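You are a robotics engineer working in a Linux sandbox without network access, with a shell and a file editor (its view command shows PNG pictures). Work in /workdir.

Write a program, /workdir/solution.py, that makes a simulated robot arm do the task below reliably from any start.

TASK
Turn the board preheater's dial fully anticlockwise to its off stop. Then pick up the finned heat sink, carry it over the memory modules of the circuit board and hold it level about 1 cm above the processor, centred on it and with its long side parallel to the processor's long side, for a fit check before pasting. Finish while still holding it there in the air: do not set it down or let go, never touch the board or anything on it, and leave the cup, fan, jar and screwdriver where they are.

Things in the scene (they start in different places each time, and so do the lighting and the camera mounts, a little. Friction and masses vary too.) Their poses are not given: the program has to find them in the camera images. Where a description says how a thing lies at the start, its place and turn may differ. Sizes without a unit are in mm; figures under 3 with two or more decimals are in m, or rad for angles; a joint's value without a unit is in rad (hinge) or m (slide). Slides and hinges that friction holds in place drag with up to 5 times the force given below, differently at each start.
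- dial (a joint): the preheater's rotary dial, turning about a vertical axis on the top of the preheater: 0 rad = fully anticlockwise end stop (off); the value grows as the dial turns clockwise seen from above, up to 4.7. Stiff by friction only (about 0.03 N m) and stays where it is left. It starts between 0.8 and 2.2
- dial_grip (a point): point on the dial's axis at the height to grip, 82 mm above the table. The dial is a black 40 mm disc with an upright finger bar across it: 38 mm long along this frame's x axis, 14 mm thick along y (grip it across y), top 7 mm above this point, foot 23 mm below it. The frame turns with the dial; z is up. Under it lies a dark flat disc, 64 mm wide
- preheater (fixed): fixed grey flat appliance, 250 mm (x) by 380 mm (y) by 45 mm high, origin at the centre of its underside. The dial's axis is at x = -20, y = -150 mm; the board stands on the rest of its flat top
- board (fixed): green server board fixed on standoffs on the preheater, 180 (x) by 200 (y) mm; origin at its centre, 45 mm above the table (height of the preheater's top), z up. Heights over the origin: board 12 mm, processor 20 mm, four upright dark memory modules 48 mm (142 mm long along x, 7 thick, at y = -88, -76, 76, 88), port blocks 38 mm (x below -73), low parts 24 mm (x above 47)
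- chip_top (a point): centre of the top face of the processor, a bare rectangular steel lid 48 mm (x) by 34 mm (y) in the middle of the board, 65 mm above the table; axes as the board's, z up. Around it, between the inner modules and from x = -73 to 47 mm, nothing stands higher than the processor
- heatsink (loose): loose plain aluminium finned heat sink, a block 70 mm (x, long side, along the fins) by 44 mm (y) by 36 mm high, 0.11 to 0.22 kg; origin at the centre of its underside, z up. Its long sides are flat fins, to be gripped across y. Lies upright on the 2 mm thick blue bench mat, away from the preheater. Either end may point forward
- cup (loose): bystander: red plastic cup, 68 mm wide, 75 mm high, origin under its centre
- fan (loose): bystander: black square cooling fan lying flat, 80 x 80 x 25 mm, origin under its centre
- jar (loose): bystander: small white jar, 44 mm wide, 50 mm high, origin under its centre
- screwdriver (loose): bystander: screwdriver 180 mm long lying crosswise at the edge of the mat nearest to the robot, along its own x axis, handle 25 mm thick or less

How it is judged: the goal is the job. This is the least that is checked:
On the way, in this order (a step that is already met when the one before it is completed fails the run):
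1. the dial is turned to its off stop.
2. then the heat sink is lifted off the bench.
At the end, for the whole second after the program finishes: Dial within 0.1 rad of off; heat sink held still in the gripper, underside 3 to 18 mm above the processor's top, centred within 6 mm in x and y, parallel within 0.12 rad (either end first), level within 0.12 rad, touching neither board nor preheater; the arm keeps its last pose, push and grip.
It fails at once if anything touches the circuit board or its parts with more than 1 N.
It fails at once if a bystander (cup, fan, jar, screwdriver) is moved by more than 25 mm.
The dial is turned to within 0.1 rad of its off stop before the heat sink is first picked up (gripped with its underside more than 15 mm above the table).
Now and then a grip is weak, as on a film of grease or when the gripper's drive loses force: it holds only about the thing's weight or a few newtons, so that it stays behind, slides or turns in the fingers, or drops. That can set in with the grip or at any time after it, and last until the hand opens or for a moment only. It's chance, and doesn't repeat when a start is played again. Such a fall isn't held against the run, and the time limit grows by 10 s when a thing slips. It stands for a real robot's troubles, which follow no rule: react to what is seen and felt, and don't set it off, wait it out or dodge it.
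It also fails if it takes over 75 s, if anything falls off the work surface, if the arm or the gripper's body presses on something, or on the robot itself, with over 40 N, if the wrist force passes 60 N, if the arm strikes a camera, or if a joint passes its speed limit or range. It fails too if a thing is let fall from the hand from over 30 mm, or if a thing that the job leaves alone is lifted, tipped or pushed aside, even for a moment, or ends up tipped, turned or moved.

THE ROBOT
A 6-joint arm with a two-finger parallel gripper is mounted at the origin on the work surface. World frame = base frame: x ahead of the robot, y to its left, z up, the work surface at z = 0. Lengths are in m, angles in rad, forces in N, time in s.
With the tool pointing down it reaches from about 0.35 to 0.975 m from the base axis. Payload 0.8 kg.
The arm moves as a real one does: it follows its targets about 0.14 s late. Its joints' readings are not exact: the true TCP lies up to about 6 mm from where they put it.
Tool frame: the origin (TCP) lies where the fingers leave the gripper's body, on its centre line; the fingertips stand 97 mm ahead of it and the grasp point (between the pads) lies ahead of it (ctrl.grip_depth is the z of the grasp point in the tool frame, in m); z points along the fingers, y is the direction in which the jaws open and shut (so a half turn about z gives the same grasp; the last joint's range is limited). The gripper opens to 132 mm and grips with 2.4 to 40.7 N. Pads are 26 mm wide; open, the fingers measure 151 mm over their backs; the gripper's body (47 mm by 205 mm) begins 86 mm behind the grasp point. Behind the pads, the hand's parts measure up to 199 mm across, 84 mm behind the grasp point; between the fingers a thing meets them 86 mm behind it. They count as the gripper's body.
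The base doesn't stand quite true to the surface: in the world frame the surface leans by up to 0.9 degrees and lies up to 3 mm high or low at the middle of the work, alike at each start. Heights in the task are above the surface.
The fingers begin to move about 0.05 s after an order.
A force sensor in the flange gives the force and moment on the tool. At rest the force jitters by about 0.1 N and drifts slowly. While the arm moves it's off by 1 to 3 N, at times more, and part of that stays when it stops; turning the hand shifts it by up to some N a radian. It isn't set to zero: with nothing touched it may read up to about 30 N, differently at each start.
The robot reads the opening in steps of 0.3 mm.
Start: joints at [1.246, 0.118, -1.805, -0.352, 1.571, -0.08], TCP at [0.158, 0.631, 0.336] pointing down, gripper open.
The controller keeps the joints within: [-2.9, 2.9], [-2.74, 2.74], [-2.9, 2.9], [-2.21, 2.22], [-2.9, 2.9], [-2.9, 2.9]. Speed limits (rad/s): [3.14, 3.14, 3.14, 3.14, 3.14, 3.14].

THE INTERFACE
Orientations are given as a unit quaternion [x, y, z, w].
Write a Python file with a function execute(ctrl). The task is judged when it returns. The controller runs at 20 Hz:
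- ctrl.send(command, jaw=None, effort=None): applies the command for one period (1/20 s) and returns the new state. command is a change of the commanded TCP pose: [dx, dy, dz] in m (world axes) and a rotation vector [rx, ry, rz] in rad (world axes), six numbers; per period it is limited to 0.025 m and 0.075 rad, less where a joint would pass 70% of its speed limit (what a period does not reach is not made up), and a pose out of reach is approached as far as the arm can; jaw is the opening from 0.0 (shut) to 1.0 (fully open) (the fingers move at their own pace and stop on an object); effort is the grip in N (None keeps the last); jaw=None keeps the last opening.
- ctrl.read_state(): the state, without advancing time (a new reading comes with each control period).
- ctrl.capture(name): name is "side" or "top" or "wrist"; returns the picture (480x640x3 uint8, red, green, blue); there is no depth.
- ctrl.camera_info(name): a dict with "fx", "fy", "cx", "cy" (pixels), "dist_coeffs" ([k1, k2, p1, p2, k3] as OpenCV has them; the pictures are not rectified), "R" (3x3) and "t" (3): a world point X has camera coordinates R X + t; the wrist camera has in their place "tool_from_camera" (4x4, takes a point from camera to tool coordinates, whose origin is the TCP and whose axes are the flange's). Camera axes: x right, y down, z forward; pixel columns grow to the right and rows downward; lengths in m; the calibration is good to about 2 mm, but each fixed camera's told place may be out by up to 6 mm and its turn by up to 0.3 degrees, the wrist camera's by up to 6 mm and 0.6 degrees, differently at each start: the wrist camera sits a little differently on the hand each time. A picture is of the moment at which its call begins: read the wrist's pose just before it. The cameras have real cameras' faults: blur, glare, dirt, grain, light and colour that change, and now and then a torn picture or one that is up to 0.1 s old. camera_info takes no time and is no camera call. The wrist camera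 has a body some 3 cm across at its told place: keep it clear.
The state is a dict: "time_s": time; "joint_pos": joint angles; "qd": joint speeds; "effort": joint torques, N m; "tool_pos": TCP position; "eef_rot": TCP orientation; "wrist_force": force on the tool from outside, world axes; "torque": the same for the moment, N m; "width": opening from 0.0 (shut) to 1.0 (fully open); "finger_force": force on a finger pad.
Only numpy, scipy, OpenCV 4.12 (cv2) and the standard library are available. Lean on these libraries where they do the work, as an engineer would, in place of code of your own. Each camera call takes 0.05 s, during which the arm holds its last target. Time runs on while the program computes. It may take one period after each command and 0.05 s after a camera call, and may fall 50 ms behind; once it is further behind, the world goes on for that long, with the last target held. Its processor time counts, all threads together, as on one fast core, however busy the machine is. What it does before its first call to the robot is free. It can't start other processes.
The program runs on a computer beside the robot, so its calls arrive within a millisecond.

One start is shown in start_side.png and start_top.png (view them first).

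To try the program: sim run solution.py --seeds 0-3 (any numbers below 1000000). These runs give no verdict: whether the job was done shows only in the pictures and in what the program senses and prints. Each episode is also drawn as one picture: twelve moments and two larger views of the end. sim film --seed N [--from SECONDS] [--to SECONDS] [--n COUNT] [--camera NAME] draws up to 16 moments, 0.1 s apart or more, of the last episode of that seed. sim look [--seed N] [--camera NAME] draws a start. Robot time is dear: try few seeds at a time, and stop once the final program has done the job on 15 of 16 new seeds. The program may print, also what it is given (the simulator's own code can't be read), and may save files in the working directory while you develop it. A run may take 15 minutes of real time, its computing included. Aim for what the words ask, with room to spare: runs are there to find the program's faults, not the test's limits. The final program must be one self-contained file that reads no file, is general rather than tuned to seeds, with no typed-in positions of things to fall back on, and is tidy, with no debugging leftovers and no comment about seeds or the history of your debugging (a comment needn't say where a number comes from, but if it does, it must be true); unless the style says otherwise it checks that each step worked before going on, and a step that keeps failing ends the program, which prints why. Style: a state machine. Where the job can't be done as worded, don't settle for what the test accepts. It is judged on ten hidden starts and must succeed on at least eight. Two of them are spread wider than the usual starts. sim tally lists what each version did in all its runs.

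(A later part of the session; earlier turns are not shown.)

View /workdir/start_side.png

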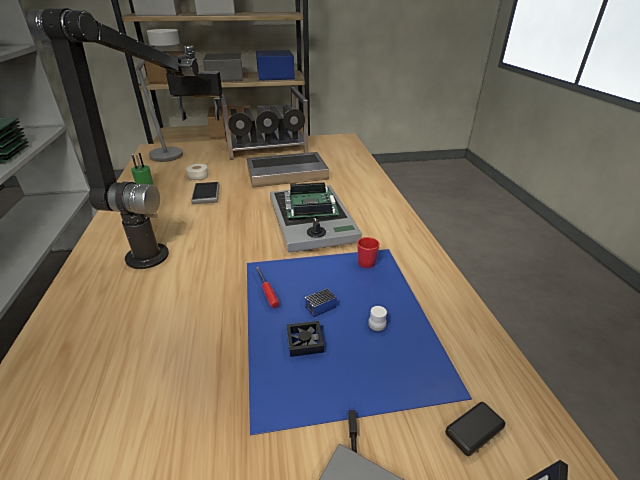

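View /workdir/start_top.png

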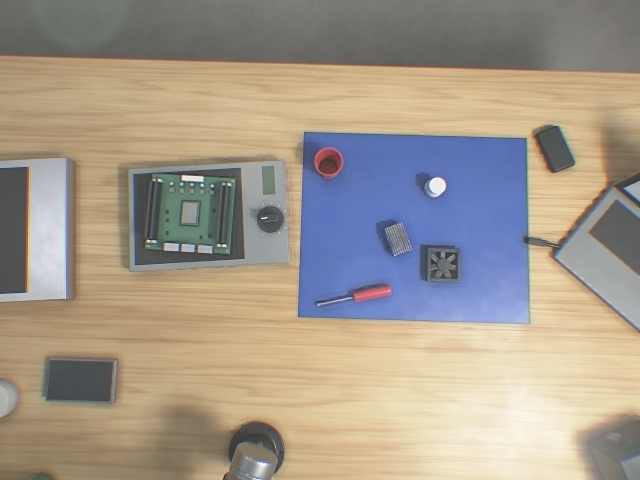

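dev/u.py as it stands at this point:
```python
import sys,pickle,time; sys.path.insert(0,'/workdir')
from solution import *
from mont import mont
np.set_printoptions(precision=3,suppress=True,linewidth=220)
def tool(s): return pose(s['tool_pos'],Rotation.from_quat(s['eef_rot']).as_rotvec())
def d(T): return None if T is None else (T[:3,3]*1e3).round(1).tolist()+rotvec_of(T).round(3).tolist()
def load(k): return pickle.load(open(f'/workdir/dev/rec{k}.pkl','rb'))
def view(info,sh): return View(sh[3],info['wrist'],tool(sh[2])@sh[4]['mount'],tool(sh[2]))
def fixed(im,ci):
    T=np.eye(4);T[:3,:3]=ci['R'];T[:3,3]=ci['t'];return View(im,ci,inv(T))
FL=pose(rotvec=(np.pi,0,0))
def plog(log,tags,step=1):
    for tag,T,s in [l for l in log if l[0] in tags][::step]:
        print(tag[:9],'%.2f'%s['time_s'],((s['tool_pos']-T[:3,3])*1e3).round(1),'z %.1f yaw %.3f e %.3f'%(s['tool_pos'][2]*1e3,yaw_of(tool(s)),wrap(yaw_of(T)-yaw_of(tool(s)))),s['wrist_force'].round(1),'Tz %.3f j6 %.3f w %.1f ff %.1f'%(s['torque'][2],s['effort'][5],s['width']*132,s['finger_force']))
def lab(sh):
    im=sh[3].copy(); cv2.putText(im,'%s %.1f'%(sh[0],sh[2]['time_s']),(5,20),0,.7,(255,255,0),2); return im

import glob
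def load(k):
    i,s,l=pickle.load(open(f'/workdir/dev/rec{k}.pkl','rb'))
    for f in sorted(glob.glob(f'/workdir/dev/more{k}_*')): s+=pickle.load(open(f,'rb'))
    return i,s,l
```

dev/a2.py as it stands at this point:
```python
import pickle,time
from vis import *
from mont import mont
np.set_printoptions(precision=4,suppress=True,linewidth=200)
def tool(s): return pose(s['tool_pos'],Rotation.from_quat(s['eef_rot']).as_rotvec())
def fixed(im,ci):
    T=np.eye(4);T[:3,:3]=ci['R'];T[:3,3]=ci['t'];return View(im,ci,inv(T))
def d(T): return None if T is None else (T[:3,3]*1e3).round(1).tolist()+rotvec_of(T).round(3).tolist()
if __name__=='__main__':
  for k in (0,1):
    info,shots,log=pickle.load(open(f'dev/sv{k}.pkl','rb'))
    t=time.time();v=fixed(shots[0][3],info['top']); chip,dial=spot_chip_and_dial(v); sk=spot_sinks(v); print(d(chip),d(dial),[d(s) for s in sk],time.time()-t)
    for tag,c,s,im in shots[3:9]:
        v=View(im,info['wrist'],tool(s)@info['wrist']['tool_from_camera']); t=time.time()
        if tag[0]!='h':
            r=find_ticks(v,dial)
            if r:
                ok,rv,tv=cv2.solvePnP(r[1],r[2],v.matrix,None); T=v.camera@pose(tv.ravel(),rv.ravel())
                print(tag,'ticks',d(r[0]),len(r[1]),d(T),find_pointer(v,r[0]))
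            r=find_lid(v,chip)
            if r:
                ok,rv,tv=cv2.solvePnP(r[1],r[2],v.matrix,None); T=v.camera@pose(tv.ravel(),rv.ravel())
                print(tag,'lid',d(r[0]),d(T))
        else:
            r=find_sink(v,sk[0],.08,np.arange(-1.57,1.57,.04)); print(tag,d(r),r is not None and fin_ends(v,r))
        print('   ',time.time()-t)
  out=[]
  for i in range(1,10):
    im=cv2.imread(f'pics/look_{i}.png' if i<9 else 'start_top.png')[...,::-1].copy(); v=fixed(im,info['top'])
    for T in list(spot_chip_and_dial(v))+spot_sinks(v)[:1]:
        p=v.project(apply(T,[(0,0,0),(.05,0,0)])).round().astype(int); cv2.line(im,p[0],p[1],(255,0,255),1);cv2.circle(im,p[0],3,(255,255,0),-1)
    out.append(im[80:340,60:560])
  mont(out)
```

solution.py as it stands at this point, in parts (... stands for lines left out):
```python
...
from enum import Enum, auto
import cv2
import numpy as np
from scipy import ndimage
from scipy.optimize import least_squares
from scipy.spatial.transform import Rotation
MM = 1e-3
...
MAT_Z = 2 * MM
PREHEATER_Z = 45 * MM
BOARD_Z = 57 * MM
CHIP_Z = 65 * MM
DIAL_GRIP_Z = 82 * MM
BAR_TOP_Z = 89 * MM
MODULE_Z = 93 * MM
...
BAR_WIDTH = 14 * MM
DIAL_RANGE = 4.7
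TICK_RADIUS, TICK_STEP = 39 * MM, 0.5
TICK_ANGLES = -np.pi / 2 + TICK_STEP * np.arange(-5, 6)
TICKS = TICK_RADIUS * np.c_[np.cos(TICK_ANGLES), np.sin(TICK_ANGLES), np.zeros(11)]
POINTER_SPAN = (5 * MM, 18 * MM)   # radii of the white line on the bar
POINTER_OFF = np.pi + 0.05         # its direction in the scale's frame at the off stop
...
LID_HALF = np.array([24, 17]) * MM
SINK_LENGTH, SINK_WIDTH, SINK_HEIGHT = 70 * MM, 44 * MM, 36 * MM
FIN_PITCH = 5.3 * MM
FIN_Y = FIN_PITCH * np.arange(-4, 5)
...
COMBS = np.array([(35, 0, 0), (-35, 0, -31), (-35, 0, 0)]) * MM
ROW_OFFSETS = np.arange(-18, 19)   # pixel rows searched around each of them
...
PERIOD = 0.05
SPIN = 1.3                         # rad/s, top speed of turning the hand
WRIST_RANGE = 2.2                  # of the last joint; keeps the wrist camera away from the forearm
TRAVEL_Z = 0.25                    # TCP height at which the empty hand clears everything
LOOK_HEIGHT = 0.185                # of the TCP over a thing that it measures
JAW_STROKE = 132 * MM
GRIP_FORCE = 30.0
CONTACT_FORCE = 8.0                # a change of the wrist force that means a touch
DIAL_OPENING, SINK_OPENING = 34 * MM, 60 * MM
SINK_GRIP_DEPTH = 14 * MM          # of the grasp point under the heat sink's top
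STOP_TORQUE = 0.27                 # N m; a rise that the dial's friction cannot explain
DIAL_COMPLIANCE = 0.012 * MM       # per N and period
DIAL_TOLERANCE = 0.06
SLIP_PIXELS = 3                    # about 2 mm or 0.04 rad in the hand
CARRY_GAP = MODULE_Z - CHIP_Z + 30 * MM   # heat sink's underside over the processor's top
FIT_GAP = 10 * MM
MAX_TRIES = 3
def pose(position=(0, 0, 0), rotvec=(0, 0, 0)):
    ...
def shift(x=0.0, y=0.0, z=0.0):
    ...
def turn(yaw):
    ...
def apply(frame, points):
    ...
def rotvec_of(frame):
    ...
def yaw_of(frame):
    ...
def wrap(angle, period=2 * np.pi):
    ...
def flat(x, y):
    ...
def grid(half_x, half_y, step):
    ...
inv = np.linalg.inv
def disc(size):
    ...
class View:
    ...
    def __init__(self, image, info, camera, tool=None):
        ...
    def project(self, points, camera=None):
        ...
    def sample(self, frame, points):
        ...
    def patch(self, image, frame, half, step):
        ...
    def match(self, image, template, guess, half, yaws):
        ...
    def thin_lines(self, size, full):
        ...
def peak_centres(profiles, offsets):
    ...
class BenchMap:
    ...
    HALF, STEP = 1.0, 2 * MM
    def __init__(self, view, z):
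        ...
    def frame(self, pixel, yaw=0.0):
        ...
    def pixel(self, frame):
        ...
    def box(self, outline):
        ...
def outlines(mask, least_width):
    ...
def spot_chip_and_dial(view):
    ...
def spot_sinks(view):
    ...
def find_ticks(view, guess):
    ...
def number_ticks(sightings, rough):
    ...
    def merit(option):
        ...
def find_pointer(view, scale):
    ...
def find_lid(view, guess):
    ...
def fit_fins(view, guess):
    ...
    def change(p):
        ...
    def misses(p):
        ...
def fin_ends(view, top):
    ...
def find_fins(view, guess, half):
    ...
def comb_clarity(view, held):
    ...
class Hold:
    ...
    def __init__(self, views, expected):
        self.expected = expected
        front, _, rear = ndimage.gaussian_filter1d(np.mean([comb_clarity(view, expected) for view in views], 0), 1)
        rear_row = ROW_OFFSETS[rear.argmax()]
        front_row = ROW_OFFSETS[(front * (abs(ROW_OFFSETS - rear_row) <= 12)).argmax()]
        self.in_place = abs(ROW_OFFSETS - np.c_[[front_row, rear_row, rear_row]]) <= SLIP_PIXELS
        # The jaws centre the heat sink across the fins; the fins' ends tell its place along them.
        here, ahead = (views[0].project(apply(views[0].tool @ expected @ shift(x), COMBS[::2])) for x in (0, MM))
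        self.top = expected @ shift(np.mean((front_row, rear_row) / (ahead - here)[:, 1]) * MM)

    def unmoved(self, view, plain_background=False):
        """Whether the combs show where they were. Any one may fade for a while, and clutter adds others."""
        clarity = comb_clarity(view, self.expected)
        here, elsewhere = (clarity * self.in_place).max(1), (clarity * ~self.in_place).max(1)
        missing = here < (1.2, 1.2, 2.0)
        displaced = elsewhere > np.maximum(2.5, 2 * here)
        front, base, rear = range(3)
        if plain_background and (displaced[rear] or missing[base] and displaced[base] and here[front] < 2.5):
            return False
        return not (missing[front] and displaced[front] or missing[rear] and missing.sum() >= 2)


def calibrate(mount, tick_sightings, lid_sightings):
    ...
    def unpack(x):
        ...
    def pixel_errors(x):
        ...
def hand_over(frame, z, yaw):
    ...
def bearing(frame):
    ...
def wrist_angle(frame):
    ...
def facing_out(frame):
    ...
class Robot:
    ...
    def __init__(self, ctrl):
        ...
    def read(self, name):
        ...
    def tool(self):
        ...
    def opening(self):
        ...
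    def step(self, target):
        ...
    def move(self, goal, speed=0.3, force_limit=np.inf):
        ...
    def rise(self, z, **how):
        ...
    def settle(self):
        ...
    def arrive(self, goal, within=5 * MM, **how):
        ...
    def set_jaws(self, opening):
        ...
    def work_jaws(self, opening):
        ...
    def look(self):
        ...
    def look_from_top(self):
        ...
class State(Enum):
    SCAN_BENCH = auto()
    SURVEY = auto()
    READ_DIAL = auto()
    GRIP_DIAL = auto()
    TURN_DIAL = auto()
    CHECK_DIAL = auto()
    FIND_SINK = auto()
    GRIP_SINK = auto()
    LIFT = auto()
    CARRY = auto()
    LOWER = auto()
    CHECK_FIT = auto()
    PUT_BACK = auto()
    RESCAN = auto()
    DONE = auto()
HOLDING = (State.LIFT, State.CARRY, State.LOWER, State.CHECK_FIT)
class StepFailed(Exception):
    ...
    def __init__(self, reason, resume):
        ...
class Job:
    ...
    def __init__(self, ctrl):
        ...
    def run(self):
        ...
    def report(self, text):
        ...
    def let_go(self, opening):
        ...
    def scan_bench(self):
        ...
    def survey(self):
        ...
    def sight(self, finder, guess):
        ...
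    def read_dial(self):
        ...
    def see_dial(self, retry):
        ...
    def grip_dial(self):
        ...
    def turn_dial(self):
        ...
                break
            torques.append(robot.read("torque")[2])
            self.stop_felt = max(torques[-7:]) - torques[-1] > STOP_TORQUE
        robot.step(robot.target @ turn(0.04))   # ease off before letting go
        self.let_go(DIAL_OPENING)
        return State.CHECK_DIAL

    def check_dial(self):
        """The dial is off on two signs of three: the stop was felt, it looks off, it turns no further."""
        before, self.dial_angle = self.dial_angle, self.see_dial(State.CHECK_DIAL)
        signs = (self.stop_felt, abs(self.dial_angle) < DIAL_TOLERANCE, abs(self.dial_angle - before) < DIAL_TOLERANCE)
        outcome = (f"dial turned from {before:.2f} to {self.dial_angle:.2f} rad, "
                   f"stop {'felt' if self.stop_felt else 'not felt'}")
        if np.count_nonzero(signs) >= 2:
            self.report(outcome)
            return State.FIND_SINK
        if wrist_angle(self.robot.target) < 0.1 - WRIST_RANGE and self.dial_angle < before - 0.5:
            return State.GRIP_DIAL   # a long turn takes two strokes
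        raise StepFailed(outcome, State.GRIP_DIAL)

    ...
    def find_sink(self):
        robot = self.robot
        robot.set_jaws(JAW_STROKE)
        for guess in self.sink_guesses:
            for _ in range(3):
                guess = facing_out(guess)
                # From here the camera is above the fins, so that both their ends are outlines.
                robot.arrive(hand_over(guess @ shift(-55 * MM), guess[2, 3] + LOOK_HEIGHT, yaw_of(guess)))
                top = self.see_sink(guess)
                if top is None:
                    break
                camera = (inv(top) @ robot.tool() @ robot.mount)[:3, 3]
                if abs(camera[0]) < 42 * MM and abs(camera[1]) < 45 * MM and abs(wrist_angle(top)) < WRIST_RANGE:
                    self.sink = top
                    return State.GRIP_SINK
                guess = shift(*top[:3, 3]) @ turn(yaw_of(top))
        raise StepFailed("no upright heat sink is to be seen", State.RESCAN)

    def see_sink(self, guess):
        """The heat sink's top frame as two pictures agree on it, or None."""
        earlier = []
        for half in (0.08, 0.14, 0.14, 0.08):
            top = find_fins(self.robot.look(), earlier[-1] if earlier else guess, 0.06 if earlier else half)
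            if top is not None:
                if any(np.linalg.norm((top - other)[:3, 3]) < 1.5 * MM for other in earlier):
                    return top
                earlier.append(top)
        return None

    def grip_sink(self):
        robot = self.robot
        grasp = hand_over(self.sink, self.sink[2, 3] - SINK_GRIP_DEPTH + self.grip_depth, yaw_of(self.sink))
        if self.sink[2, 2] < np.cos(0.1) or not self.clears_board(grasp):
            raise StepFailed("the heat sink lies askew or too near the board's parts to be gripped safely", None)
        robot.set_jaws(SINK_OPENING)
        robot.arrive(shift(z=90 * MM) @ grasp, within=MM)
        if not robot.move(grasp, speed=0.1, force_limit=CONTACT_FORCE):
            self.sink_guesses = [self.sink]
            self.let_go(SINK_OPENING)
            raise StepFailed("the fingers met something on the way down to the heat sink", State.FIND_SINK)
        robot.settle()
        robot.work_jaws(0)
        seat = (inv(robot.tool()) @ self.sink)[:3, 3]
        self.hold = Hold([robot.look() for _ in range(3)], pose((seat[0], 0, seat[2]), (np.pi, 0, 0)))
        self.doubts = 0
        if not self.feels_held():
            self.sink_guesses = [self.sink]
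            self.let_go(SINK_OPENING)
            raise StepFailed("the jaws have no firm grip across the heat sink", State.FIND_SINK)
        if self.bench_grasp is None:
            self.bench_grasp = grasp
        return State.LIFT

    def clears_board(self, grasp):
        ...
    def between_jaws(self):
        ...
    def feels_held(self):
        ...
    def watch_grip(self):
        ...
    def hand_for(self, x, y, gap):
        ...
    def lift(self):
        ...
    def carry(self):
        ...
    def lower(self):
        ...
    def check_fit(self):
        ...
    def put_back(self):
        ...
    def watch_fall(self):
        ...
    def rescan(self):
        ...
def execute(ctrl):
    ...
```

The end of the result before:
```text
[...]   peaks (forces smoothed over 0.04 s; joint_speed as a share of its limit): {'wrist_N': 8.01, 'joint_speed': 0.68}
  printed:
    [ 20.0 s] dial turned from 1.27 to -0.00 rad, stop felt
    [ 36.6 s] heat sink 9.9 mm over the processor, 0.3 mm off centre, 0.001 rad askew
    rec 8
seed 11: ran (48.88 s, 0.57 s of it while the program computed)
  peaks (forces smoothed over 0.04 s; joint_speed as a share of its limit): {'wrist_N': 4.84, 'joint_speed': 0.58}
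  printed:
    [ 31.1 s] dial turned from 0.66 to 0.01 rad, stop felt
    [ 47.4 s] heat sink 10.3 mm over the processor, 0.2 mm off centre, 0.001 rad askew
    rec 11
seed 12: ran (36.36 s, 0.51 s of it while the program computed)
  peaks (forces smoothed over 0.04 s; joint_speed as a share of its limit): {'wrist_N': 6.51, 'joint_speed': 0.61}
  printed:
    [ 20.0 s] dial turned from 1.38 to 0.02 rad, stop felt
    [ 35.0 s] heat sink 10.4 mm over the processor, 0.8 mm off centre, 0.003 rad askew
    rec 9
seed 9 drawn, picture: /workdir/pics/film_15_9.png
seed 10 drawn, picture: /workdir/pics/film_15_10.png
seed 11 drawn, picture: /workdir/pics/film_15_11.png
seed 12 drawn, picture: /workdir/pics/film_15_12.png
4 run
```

```bash
cd /workdir; cat > dev/a12.py <<'E'
from u import *
out=[]
for k in map(int,sys.argv[1:]):
    info,shots,log=load(k); J=shots[-1][4]
    if J['htop'] is None: print(k,'no hold'); continue
    for s in shots: s[4]['mount']=J['mount']
    sv=[view(info,s) for s in shots if s[0]=='survey']; e=view(info,shots[-2])
    F=J['chip']@shift(.058,0,0.0)
    def P(v):
        p=v.patch(v.red,F,.06,.0005)[:,90:150]; return cv2.GaussianBlur(p,(0,0),1.5)-cv2.GaussianBlur(p,(0,0),8)
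    res=[]
    for v in (sv[1],sv[3]):
        try:
            c,W=cv2.findTransformECC(P(v),P(e),np.eye(2,3,dtype=np.float32),cv2.MOTION_AFFINE); res.append(np.r_[(W@[30,120,1]-[30,120])*.5,(1/W[1,1]-1)*188])
        except cv2.error: pass
    g=[s for s in shots if s[0]=='grip_sink'][-1]; v=view(info,g); t=fit_fins(v,v.tool@J['htop']); t=t if t is None else fit_fins(v,t)
    from collections import Counter
    n=Counter(s[0] for s in shots)
    print(k,'board dx dy dheight',np.mean(res,0).round(1),'in-hand y,z by fins',None if t is None else ((inv(v.tool@J['htop'])@t)[1:3,3]*1e3).round(1),'x %.1f'%(J['htop'][0,3]*1e3),'sink tilt %.3f'%np.arccos(J['sink'][2,2]),'pics',[n[x] for x in('survey','read_dial','check_dial','find_sink')],'lowest %.1f'%(1e3*(min(l[2]['tool_pos'][2] for l in log if l[0] in('lower','check_fit'))-log[-1][2]['tool_pos'][2])))
    s=fixed(shots[-1][3],info['side']); u,w=s.project(J['chip'][:3,3]).astype(int)
    a=cv2.resize(shots[-2][3],(480,360)); cv2.putText(a,str(k),(5,25),0,.9,(255,0,0),2)
    out.append(np.hstack([a,cv2.resize(shots[-1][3][w-40:w+40,u-40:u+40],(360,360),interpolation=cv2.INTER_CUBIC)]))
mont(out,2)
E
python3 dev/a12.py 4 5 6 8 9 10 11
```

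View /workdir/dev/m.png

View /workdir/pics/film_15_11.png

```text
4 board dx dy dheight [ 0.7 -0.1  0.3] in-hand y,z by fins [-0.4  1.9] x -0.3 sink tilt 0.030 pics [10, 3, 3, 2] lowest -0.1
5 board dx dy dheight [ 0.5  0.5 -0.5] in-hand y,z by fins [0.5 2. ] x 0.0 sink tilt 0.032 pics [10, 3, 3, 4] lowest -0.1
6 board dx dy dheight [ 0.3  0.5 -0.7] in-hand y,z by fins [0.3 2.1] x -0.7 sink tilt 0.021 pics [10, 3, 3, 4] lowest -0.0
8 board dx dy dheight [ 0.4  0.  -0.5] in-hand y,z by fins [-0.4  1.9] x -1.2 sink tilt 0.009 pics [10, 3, 3, 2] lowest -0.2
9 board dx dy dheight [ 0.8 -0.   0.2] in-hand y,z by fins [-0.7  6.4] x -2.2 sink tilt 0.052 pics [10, 3, 3, 2] lowest 0.0
10 board dx dy dheight [ 0.3  0.  -0.5] in-hand y,z by fins [0.3 3.2] x -1.4 sink tilt 0.011 pics [10, 3, 3, 3] lowest -0.0
11 board dx dy dheight [ 0.3  0.9 -1. ] in-hand y,z by fins [0.6 2. ] x -1.9 sink tilt 0.056 pics [10, 3, 6, 2] lowest -0.1
```

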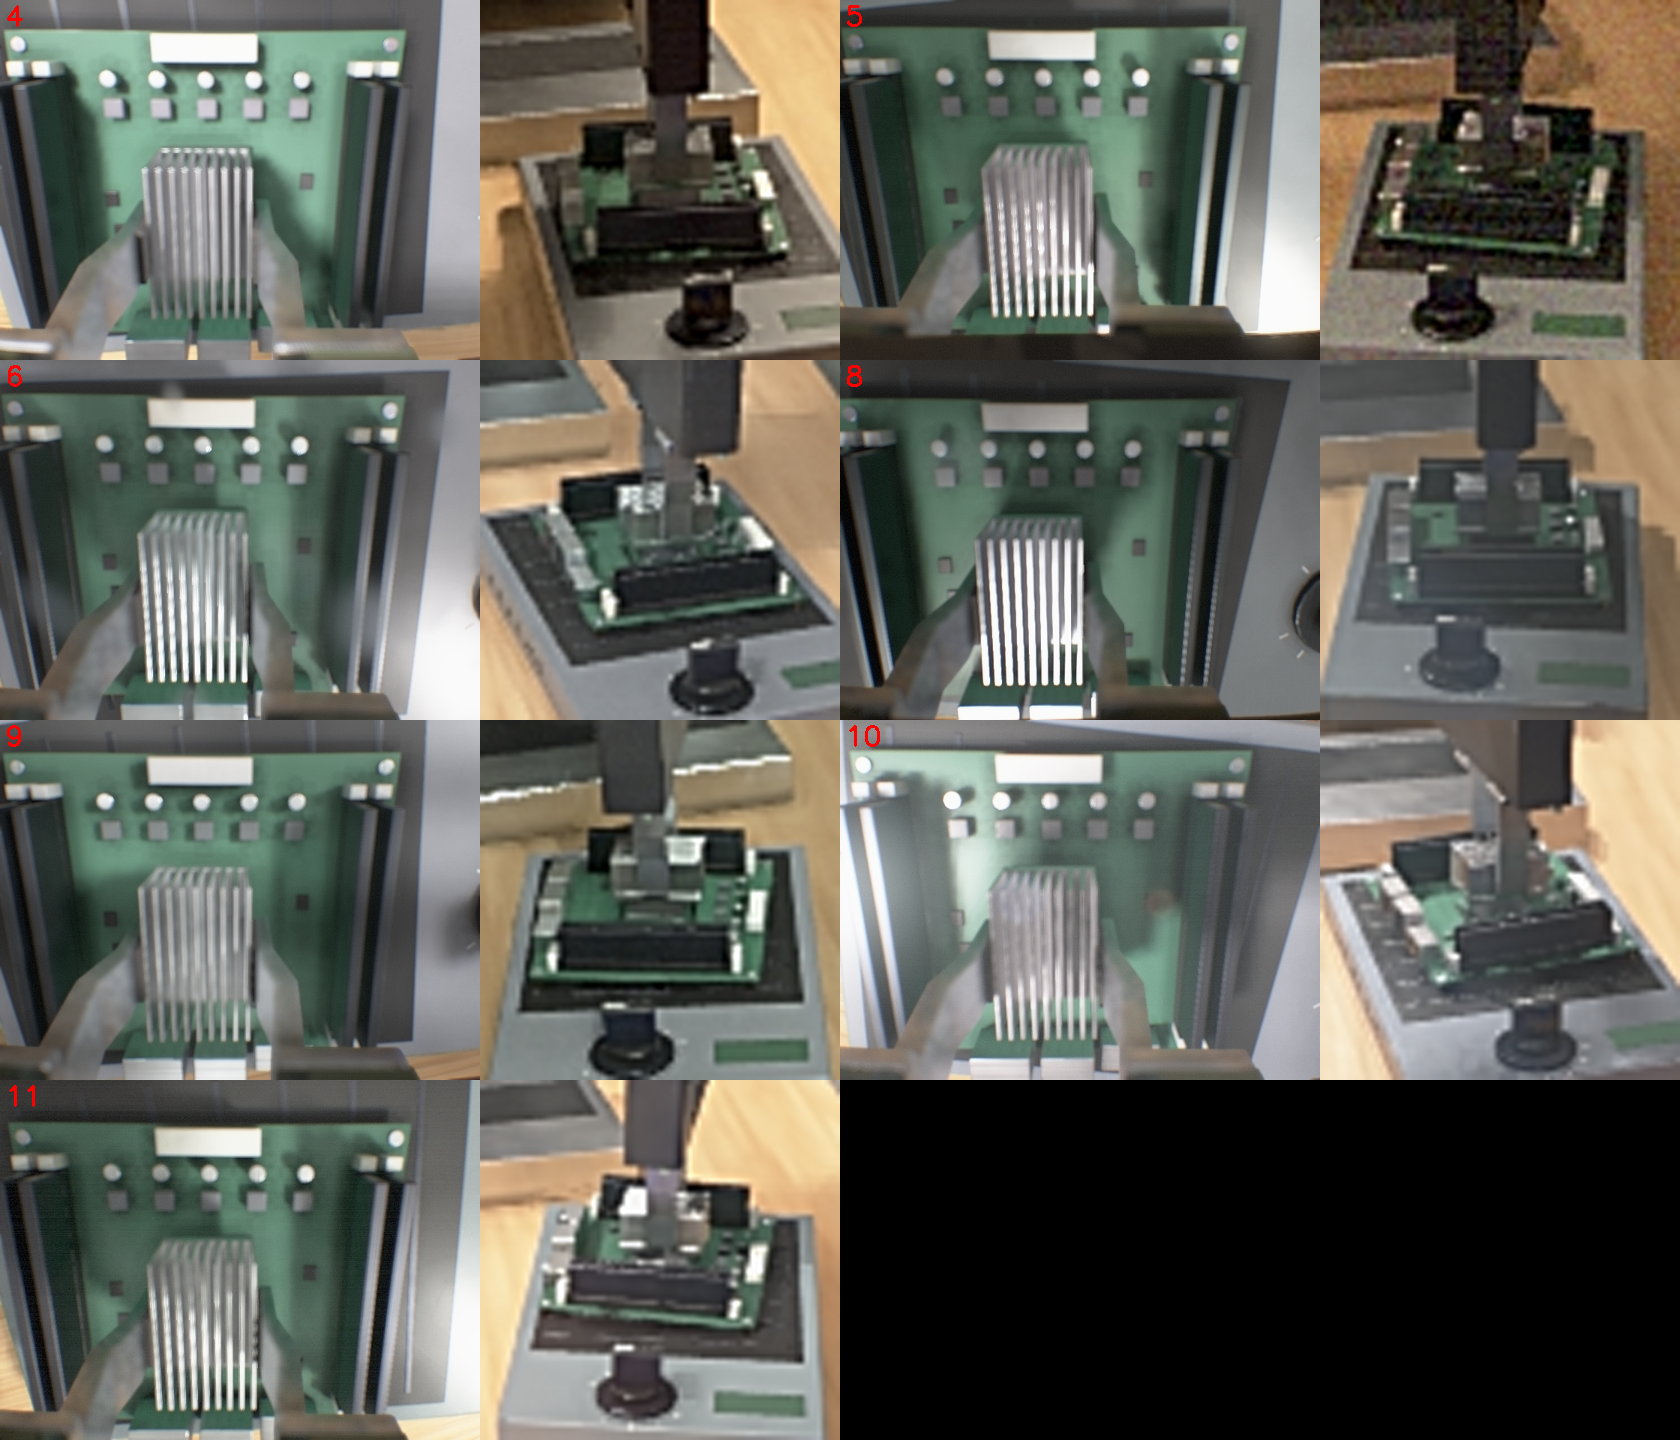

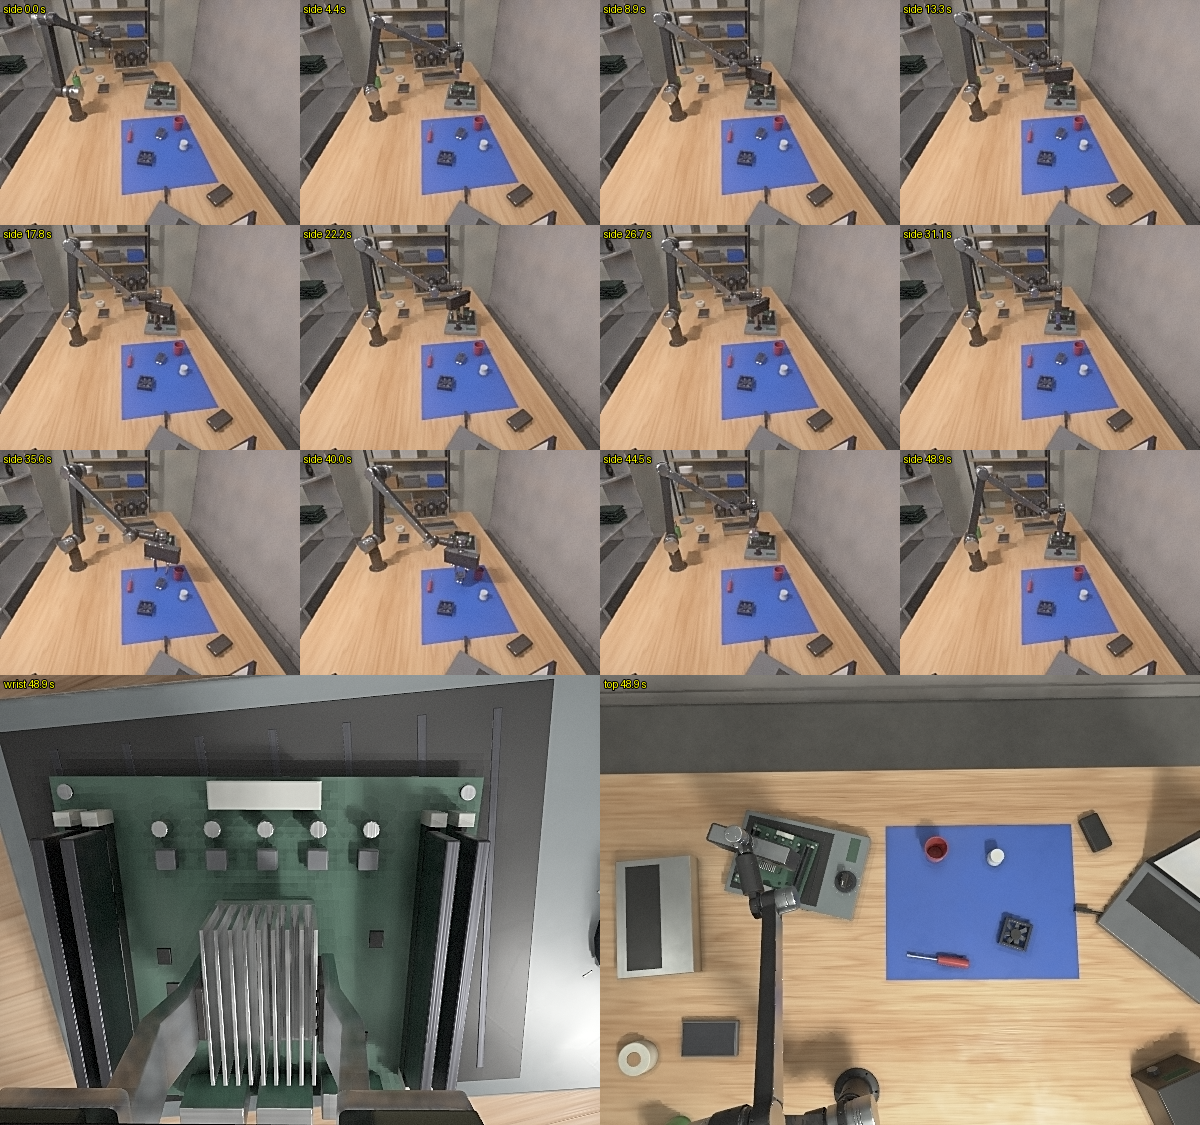

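```bash
cd /workdir; cat > dev/a13.py <<'E'
from u import *
for k in map(int,sys.argv[1:]):
    info,shots,log=load(k); J=shots[-1][4]
    g=[s for s in shots if s[0]=='grip_sink'][-1]; v=view(info,g); H=J['held'] if k else pose((0,0,.0718),(np.pi,0,0))
    f=view(info,[s for s in shots if s[0]=='find_sink'][-1])
    top=v.tool@H; t=fit_fins(v,fit_fins(v,top)); zf=(t-J['sink'])[2,3]
    c=comb_clarity(v,H); rows=np.round(v.project(apply(top,COMBS))[:,1])+ROW_OFFSETS[c.argmax(1)]
    r=least_squares(lambda p:(v.project(apply(top@shift(p[0]*MM,0,p[1]*MM),COMBS))[:,1]-rows)[::2],[0.,0.]).x
    L=shift(*J['sink'][:3,3])@turn(yaw_of(top)); ray=f.camera[:3,3]-L[:3,3]; ray/=ray[2]
    r2=least_squares(lambda p:(v.project(apply(shift(*ray*p[0]*MM)@L,COMBS))[:,1]-rows)[::2].mean(),[0.]).x
    e=fin_ends(f,L); 
    print(k,'fins %.1f (pitch %.3f) span %.1f triang %.1f benchlen %.1f plane %.1f level %.1f'%(zf*1e3,rotvec_of(inv(top)@t)[1],r[1]+1e3*(top-L)[2,3],r2[0],((e[1]-e[0])/.07-1)*255,-1e3*(inv(J['scale'])@L)[2,3]-7,1e3*(J['scale']-L)[2,3]-7))
E
python3 dev/a13.py 0 2 3 4 5 6 8 9 10 11
```

```text
0 fins 3.5 (pitch 0.001) span 4.6 triang 3.2 benchlen 4.6 plane 4.9 level 5.5
2 fins 4.1 (pitch 0.018) span 6.1 triang 2.8 benchlen 10.0 plane 6.4 level 6.7
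3 fins 3.0 (pitch 0.023) span 5.0 triang 0.4 benchlen 9.1 plane 4.5 level 5.0
4 fins 1.9 (pitch 0.019) span 4.8 triang 1.0 benchlen 8.2 plane 5.6 level 5.9
5 fins 1.9 (pitch -0.010) span 2.1 triang 2.2 benchlen 10.0 plane 1.7 level 3.8
6 fins 2.1 (pitch 0.021) span 3.7 triang 1.0 benchlen 7.3 plane 3.5 level 2.8
8 fins 1.9 (pitch -0.014) span 3.3 triang 1.8 benchlen 5.5 plane 3.7 level 3.6
9 fins 6.4 (pitch 0.021) span 8.9 triang 2.6 benchlen 12.7 plane 5.5 level 9.1
10 fins 3.2 (pitch -0.001) span 4.1 triang 3.5 benchlen 7.3 plane 5.2 level 6.8
11 fins 2.1 (pitch -0.009) span 3.8 triang 3.9 benchlen 6.4 plane 4.5 level 5.1
```

```bash
cd /workdir; python3 - <<'E'
s=open('solution.py').read()
a=s.index("        # The jaws centre the heat sink"); b=s.index("    def unmoved")
s=s[:a]+'''
        # The jaws centre the heat sink across the fins. The fins' ends tell its place along them,
        # and their length and pitch its height. Blur lengthens them by about a pixel at each end.
        rows = np.array([front_row + 1, rear_row - 1])
        here, ahead, above = (views[0].project(apply(views[0].tool @ expected @ nudge, COMBS[::2]))[:, 1]
                              for nudge in (shift(), shift(x=MM), shift(z=MM)))
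        per_x, per_z = (ahead - here) / MM, (above - here) / MM
        heights = [np.linalg.solve(np.c_[per_x, per_z], rows)[1]]
        for view in views:
            top = fit_fins(view, view.tool @ expected @ shift(z=heights[0]))
            if top is not None:
                heights.append((inv(view.tool @ expected) @ top)[2, 3])
        z = np.median(heights)
        self.top = expected @ shift(np.mean((rows - z * per_z) / per_x), 0, z)

'''+s[b:]
for a,b in [("SINK_GRIP_DEPTH = 14","SINK_GRIP_DEPTH = 12"),
("np.linalg.norm((top - other)[:3, 3]) < 1.5 * MM for","np.all(abs(top - other)[:3, 3] < (1.5 * MM, 1.5 * MM, 4 * MM)) for"),
("""        if self.sink[2, 2] < np.cos(0.1) or not self.clears_board(grasp):
            raise StepFailed("the heat sink lies askew""","""        fell_askew = self.bench_grasp is not None and self.sink[2, 2] < np.cos(0.12)
        if fell_askew or not self.clears_board(grasp):
            raise StepFailed("the heat sink lies askew"""),
("            self.sink_guesses = [self.sink]\n",""),
("                    self.sink = top\n                    return State.GRIP_SINK\n                guess = shift(*top[:3, 3]) @ turn(yaw_of(top))\n","                    self.sink, self.sink_guesses = top, [guess]\n                    return State.GRIP_SINK\n"),
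("                camera = (inv(top) @ robot.tool()","                guess = shift(*top[:3, 3]) @ turn(yaw_of(top))\n                camera = (inv(guess) @ robot.tool()"),
("""        if self.bench_grasp is None:
""","""        if np.linalg.norm((self.hold.top - self.hold.expected)[:3, 3]) > 10 * MM:
            self.let_go(SINK_OPENING)
            raise StepFailed("the heat sink does not sit in the jaws as planned", State.FIND_SINK)
        if self.bench_grasp is None:
"""),
]:
    assert a in s,a; s=s.replace(a,b)
open('solution.py','w').write(s)
E
cat > dev/inj.py <<'E'

def INJECT(r,jaw,effort):
    j=r.job
    if r.tag()=='lift' and not hasattr(r,'n') and r.c.read_state()['tool_pos'][2]>j.bench_grasp[2,3]+.012: r.n=0
    if hasattr(r,'n'):
        r.n+=1
        if r.n==1: return .36,effort
        if r.n==4: return 0.,effort
    return jaw,effort
E
cat solution.py dev/tail.py dev/inj.py > dev/run_inj.py; sim run dev/run_inj.py --seeds 12
for s in $(seq 20 59); do sim look --seed $s --camera top >/dev/null; done
cat > dev/a14.py <<'E'
from u import *
info=load(0)[0]; out=[]
for i in range(20,60):
    im=cv2.imread(f'pics/look_{i}.png')[...,::-1].copy(); v=fixed(im,info['top'])
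    r=spot_chip_and_dial(v)
    if r is None: print(i,'none')
    for T in list(r or [])+spot_sinks(v)[:1]:
        p=v.project(apply(T,[(0,0,0),(.06,0,0)])).round().astype(int); cv2.line(im,p[0],p[1],(255,0,255),2);cv2.circle(im,p[0],3,(255,255,0),-1)
    cv2.putText(im,str(i),(85,320),0,.7,(0,0,0),2); out.append(im[85:330,80:480])
mont(out,5)
E
python3 dev/a14.py
```

View /workdir/dev/m.png

```text
seed 12: ran (42.8 s, 0.7 s of it while the program computed)
  peaks (forces smoothed over 0.04 s; joint_speed as a share of its limit): {'wrist_N': 6.99, 'joint_speed': 0.61}
  printed:
    [ 20.0 s] dial turned from 1.38 to 0.03 rad, stop felt
    [ 26.9 s] LIFT failed: the grip has lost its force
    [ 27.1 s] PUT_BACK failed: the heat sink fell on the way back
    [ 41.3 s] heat sink 10.4 mm over the processor, 0.8 mm off centre, 0.003 rad askew
    rec 12
seed 12 drawn, picture: /workdir/pics/film_16_12.png
1 run
21 none
37 none
[ WARN:0@2.499] global loadsave.cpp:275 findDecoder imread_('pics/look_49.png'): can't open/read file: check file path/integrity
Traceback (most recent call last):
  File "/workdir/dev/a14.py", line 4, in <module>
    im=cv2.imread(f'pics/look_{i}.png')[...,::-1].copy(); v=fixed(im,info['top'])
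       ~~~~~~~~~~~~~~~~~~~~~~~~~~~~~~~~^^^^^^^^^^
TypeError: 'NoneType' object is not subscriptable
```

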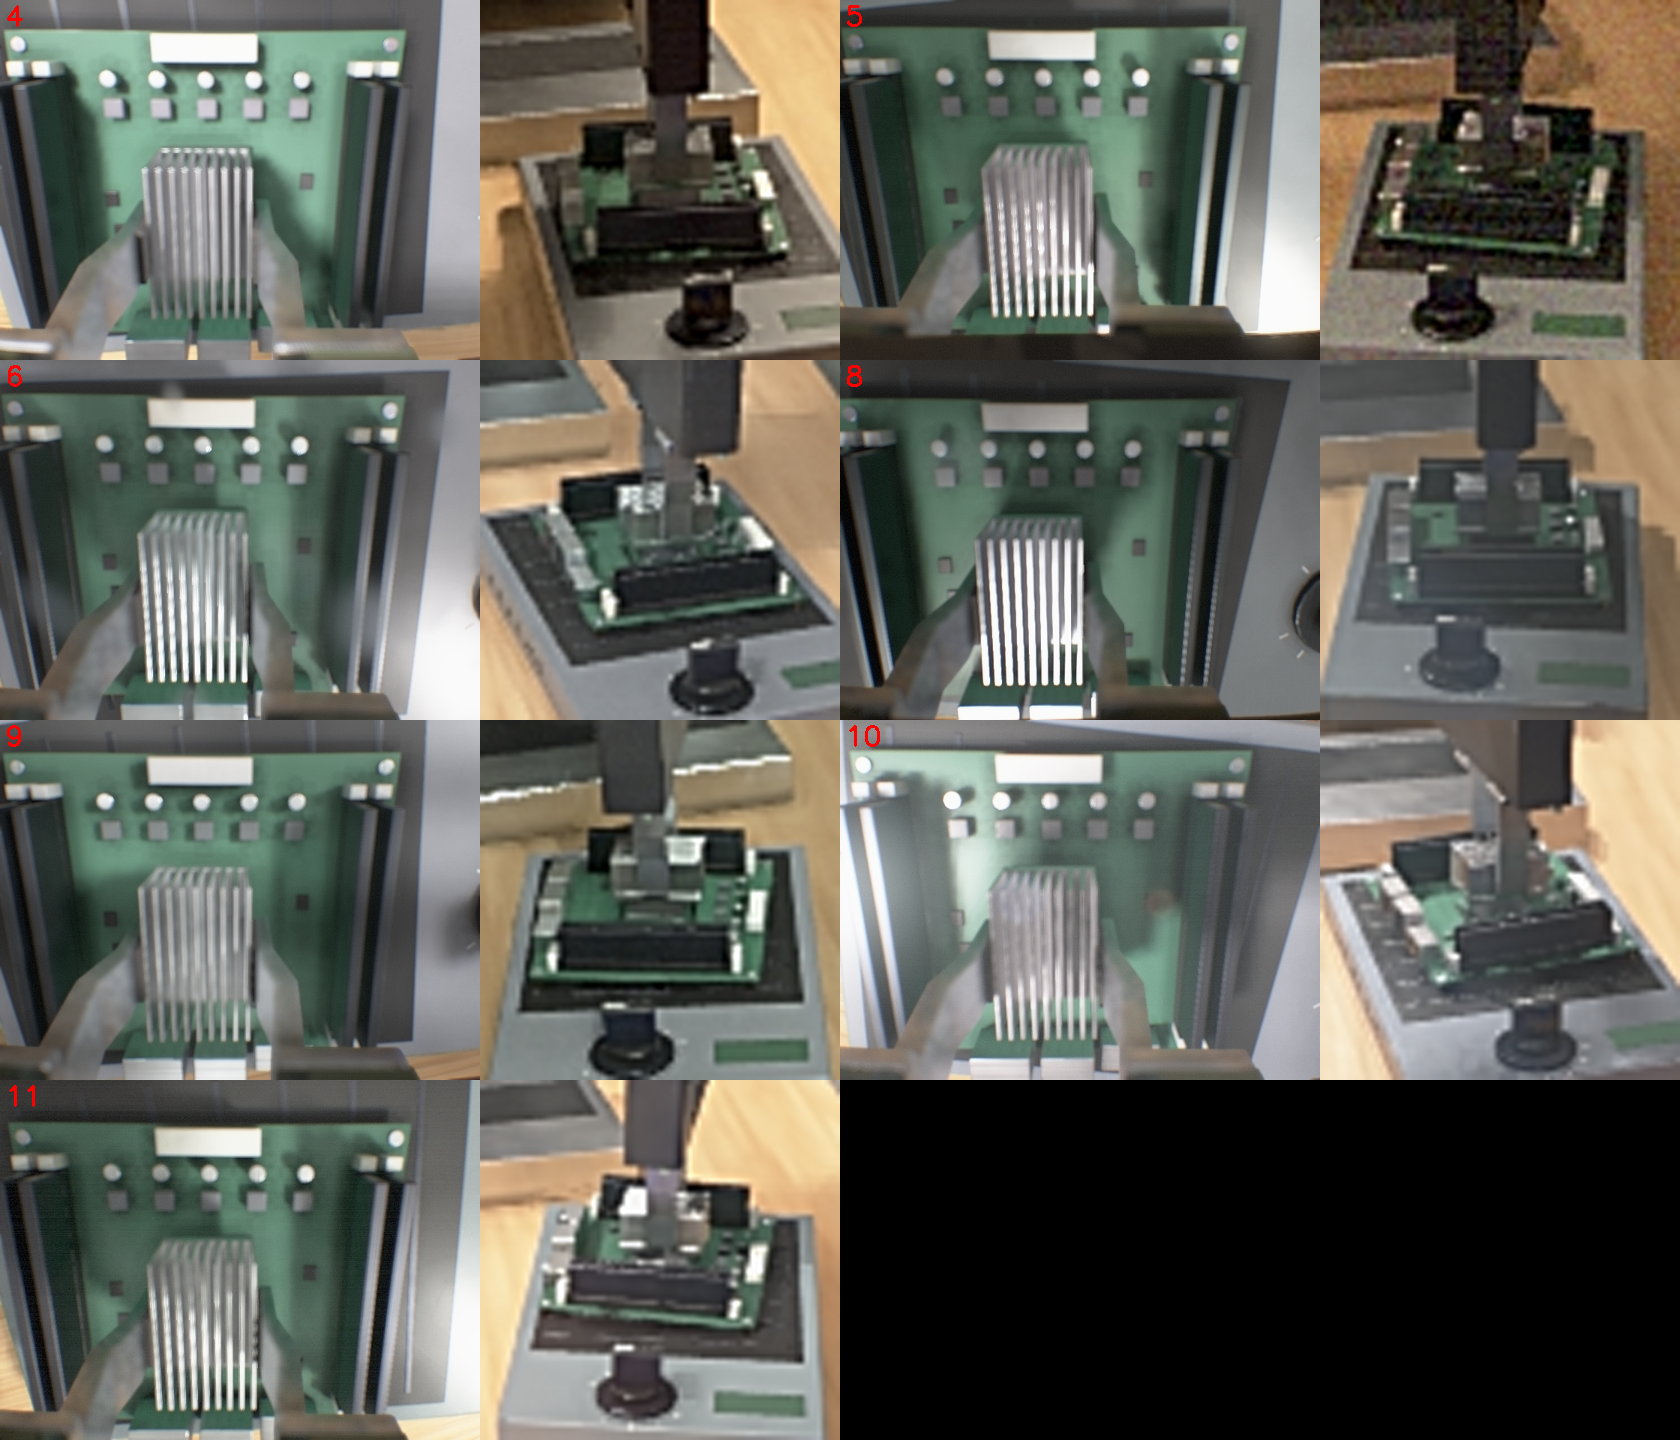

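```bash
cd /workdir; ls pics | grep -c look; sed -i 's/range(20,60)/range(9,49)/' dev/a14.py; python3 dev/a14.py
```

View /workdir/dev/m.png

```text
48
21 none
37 none
```

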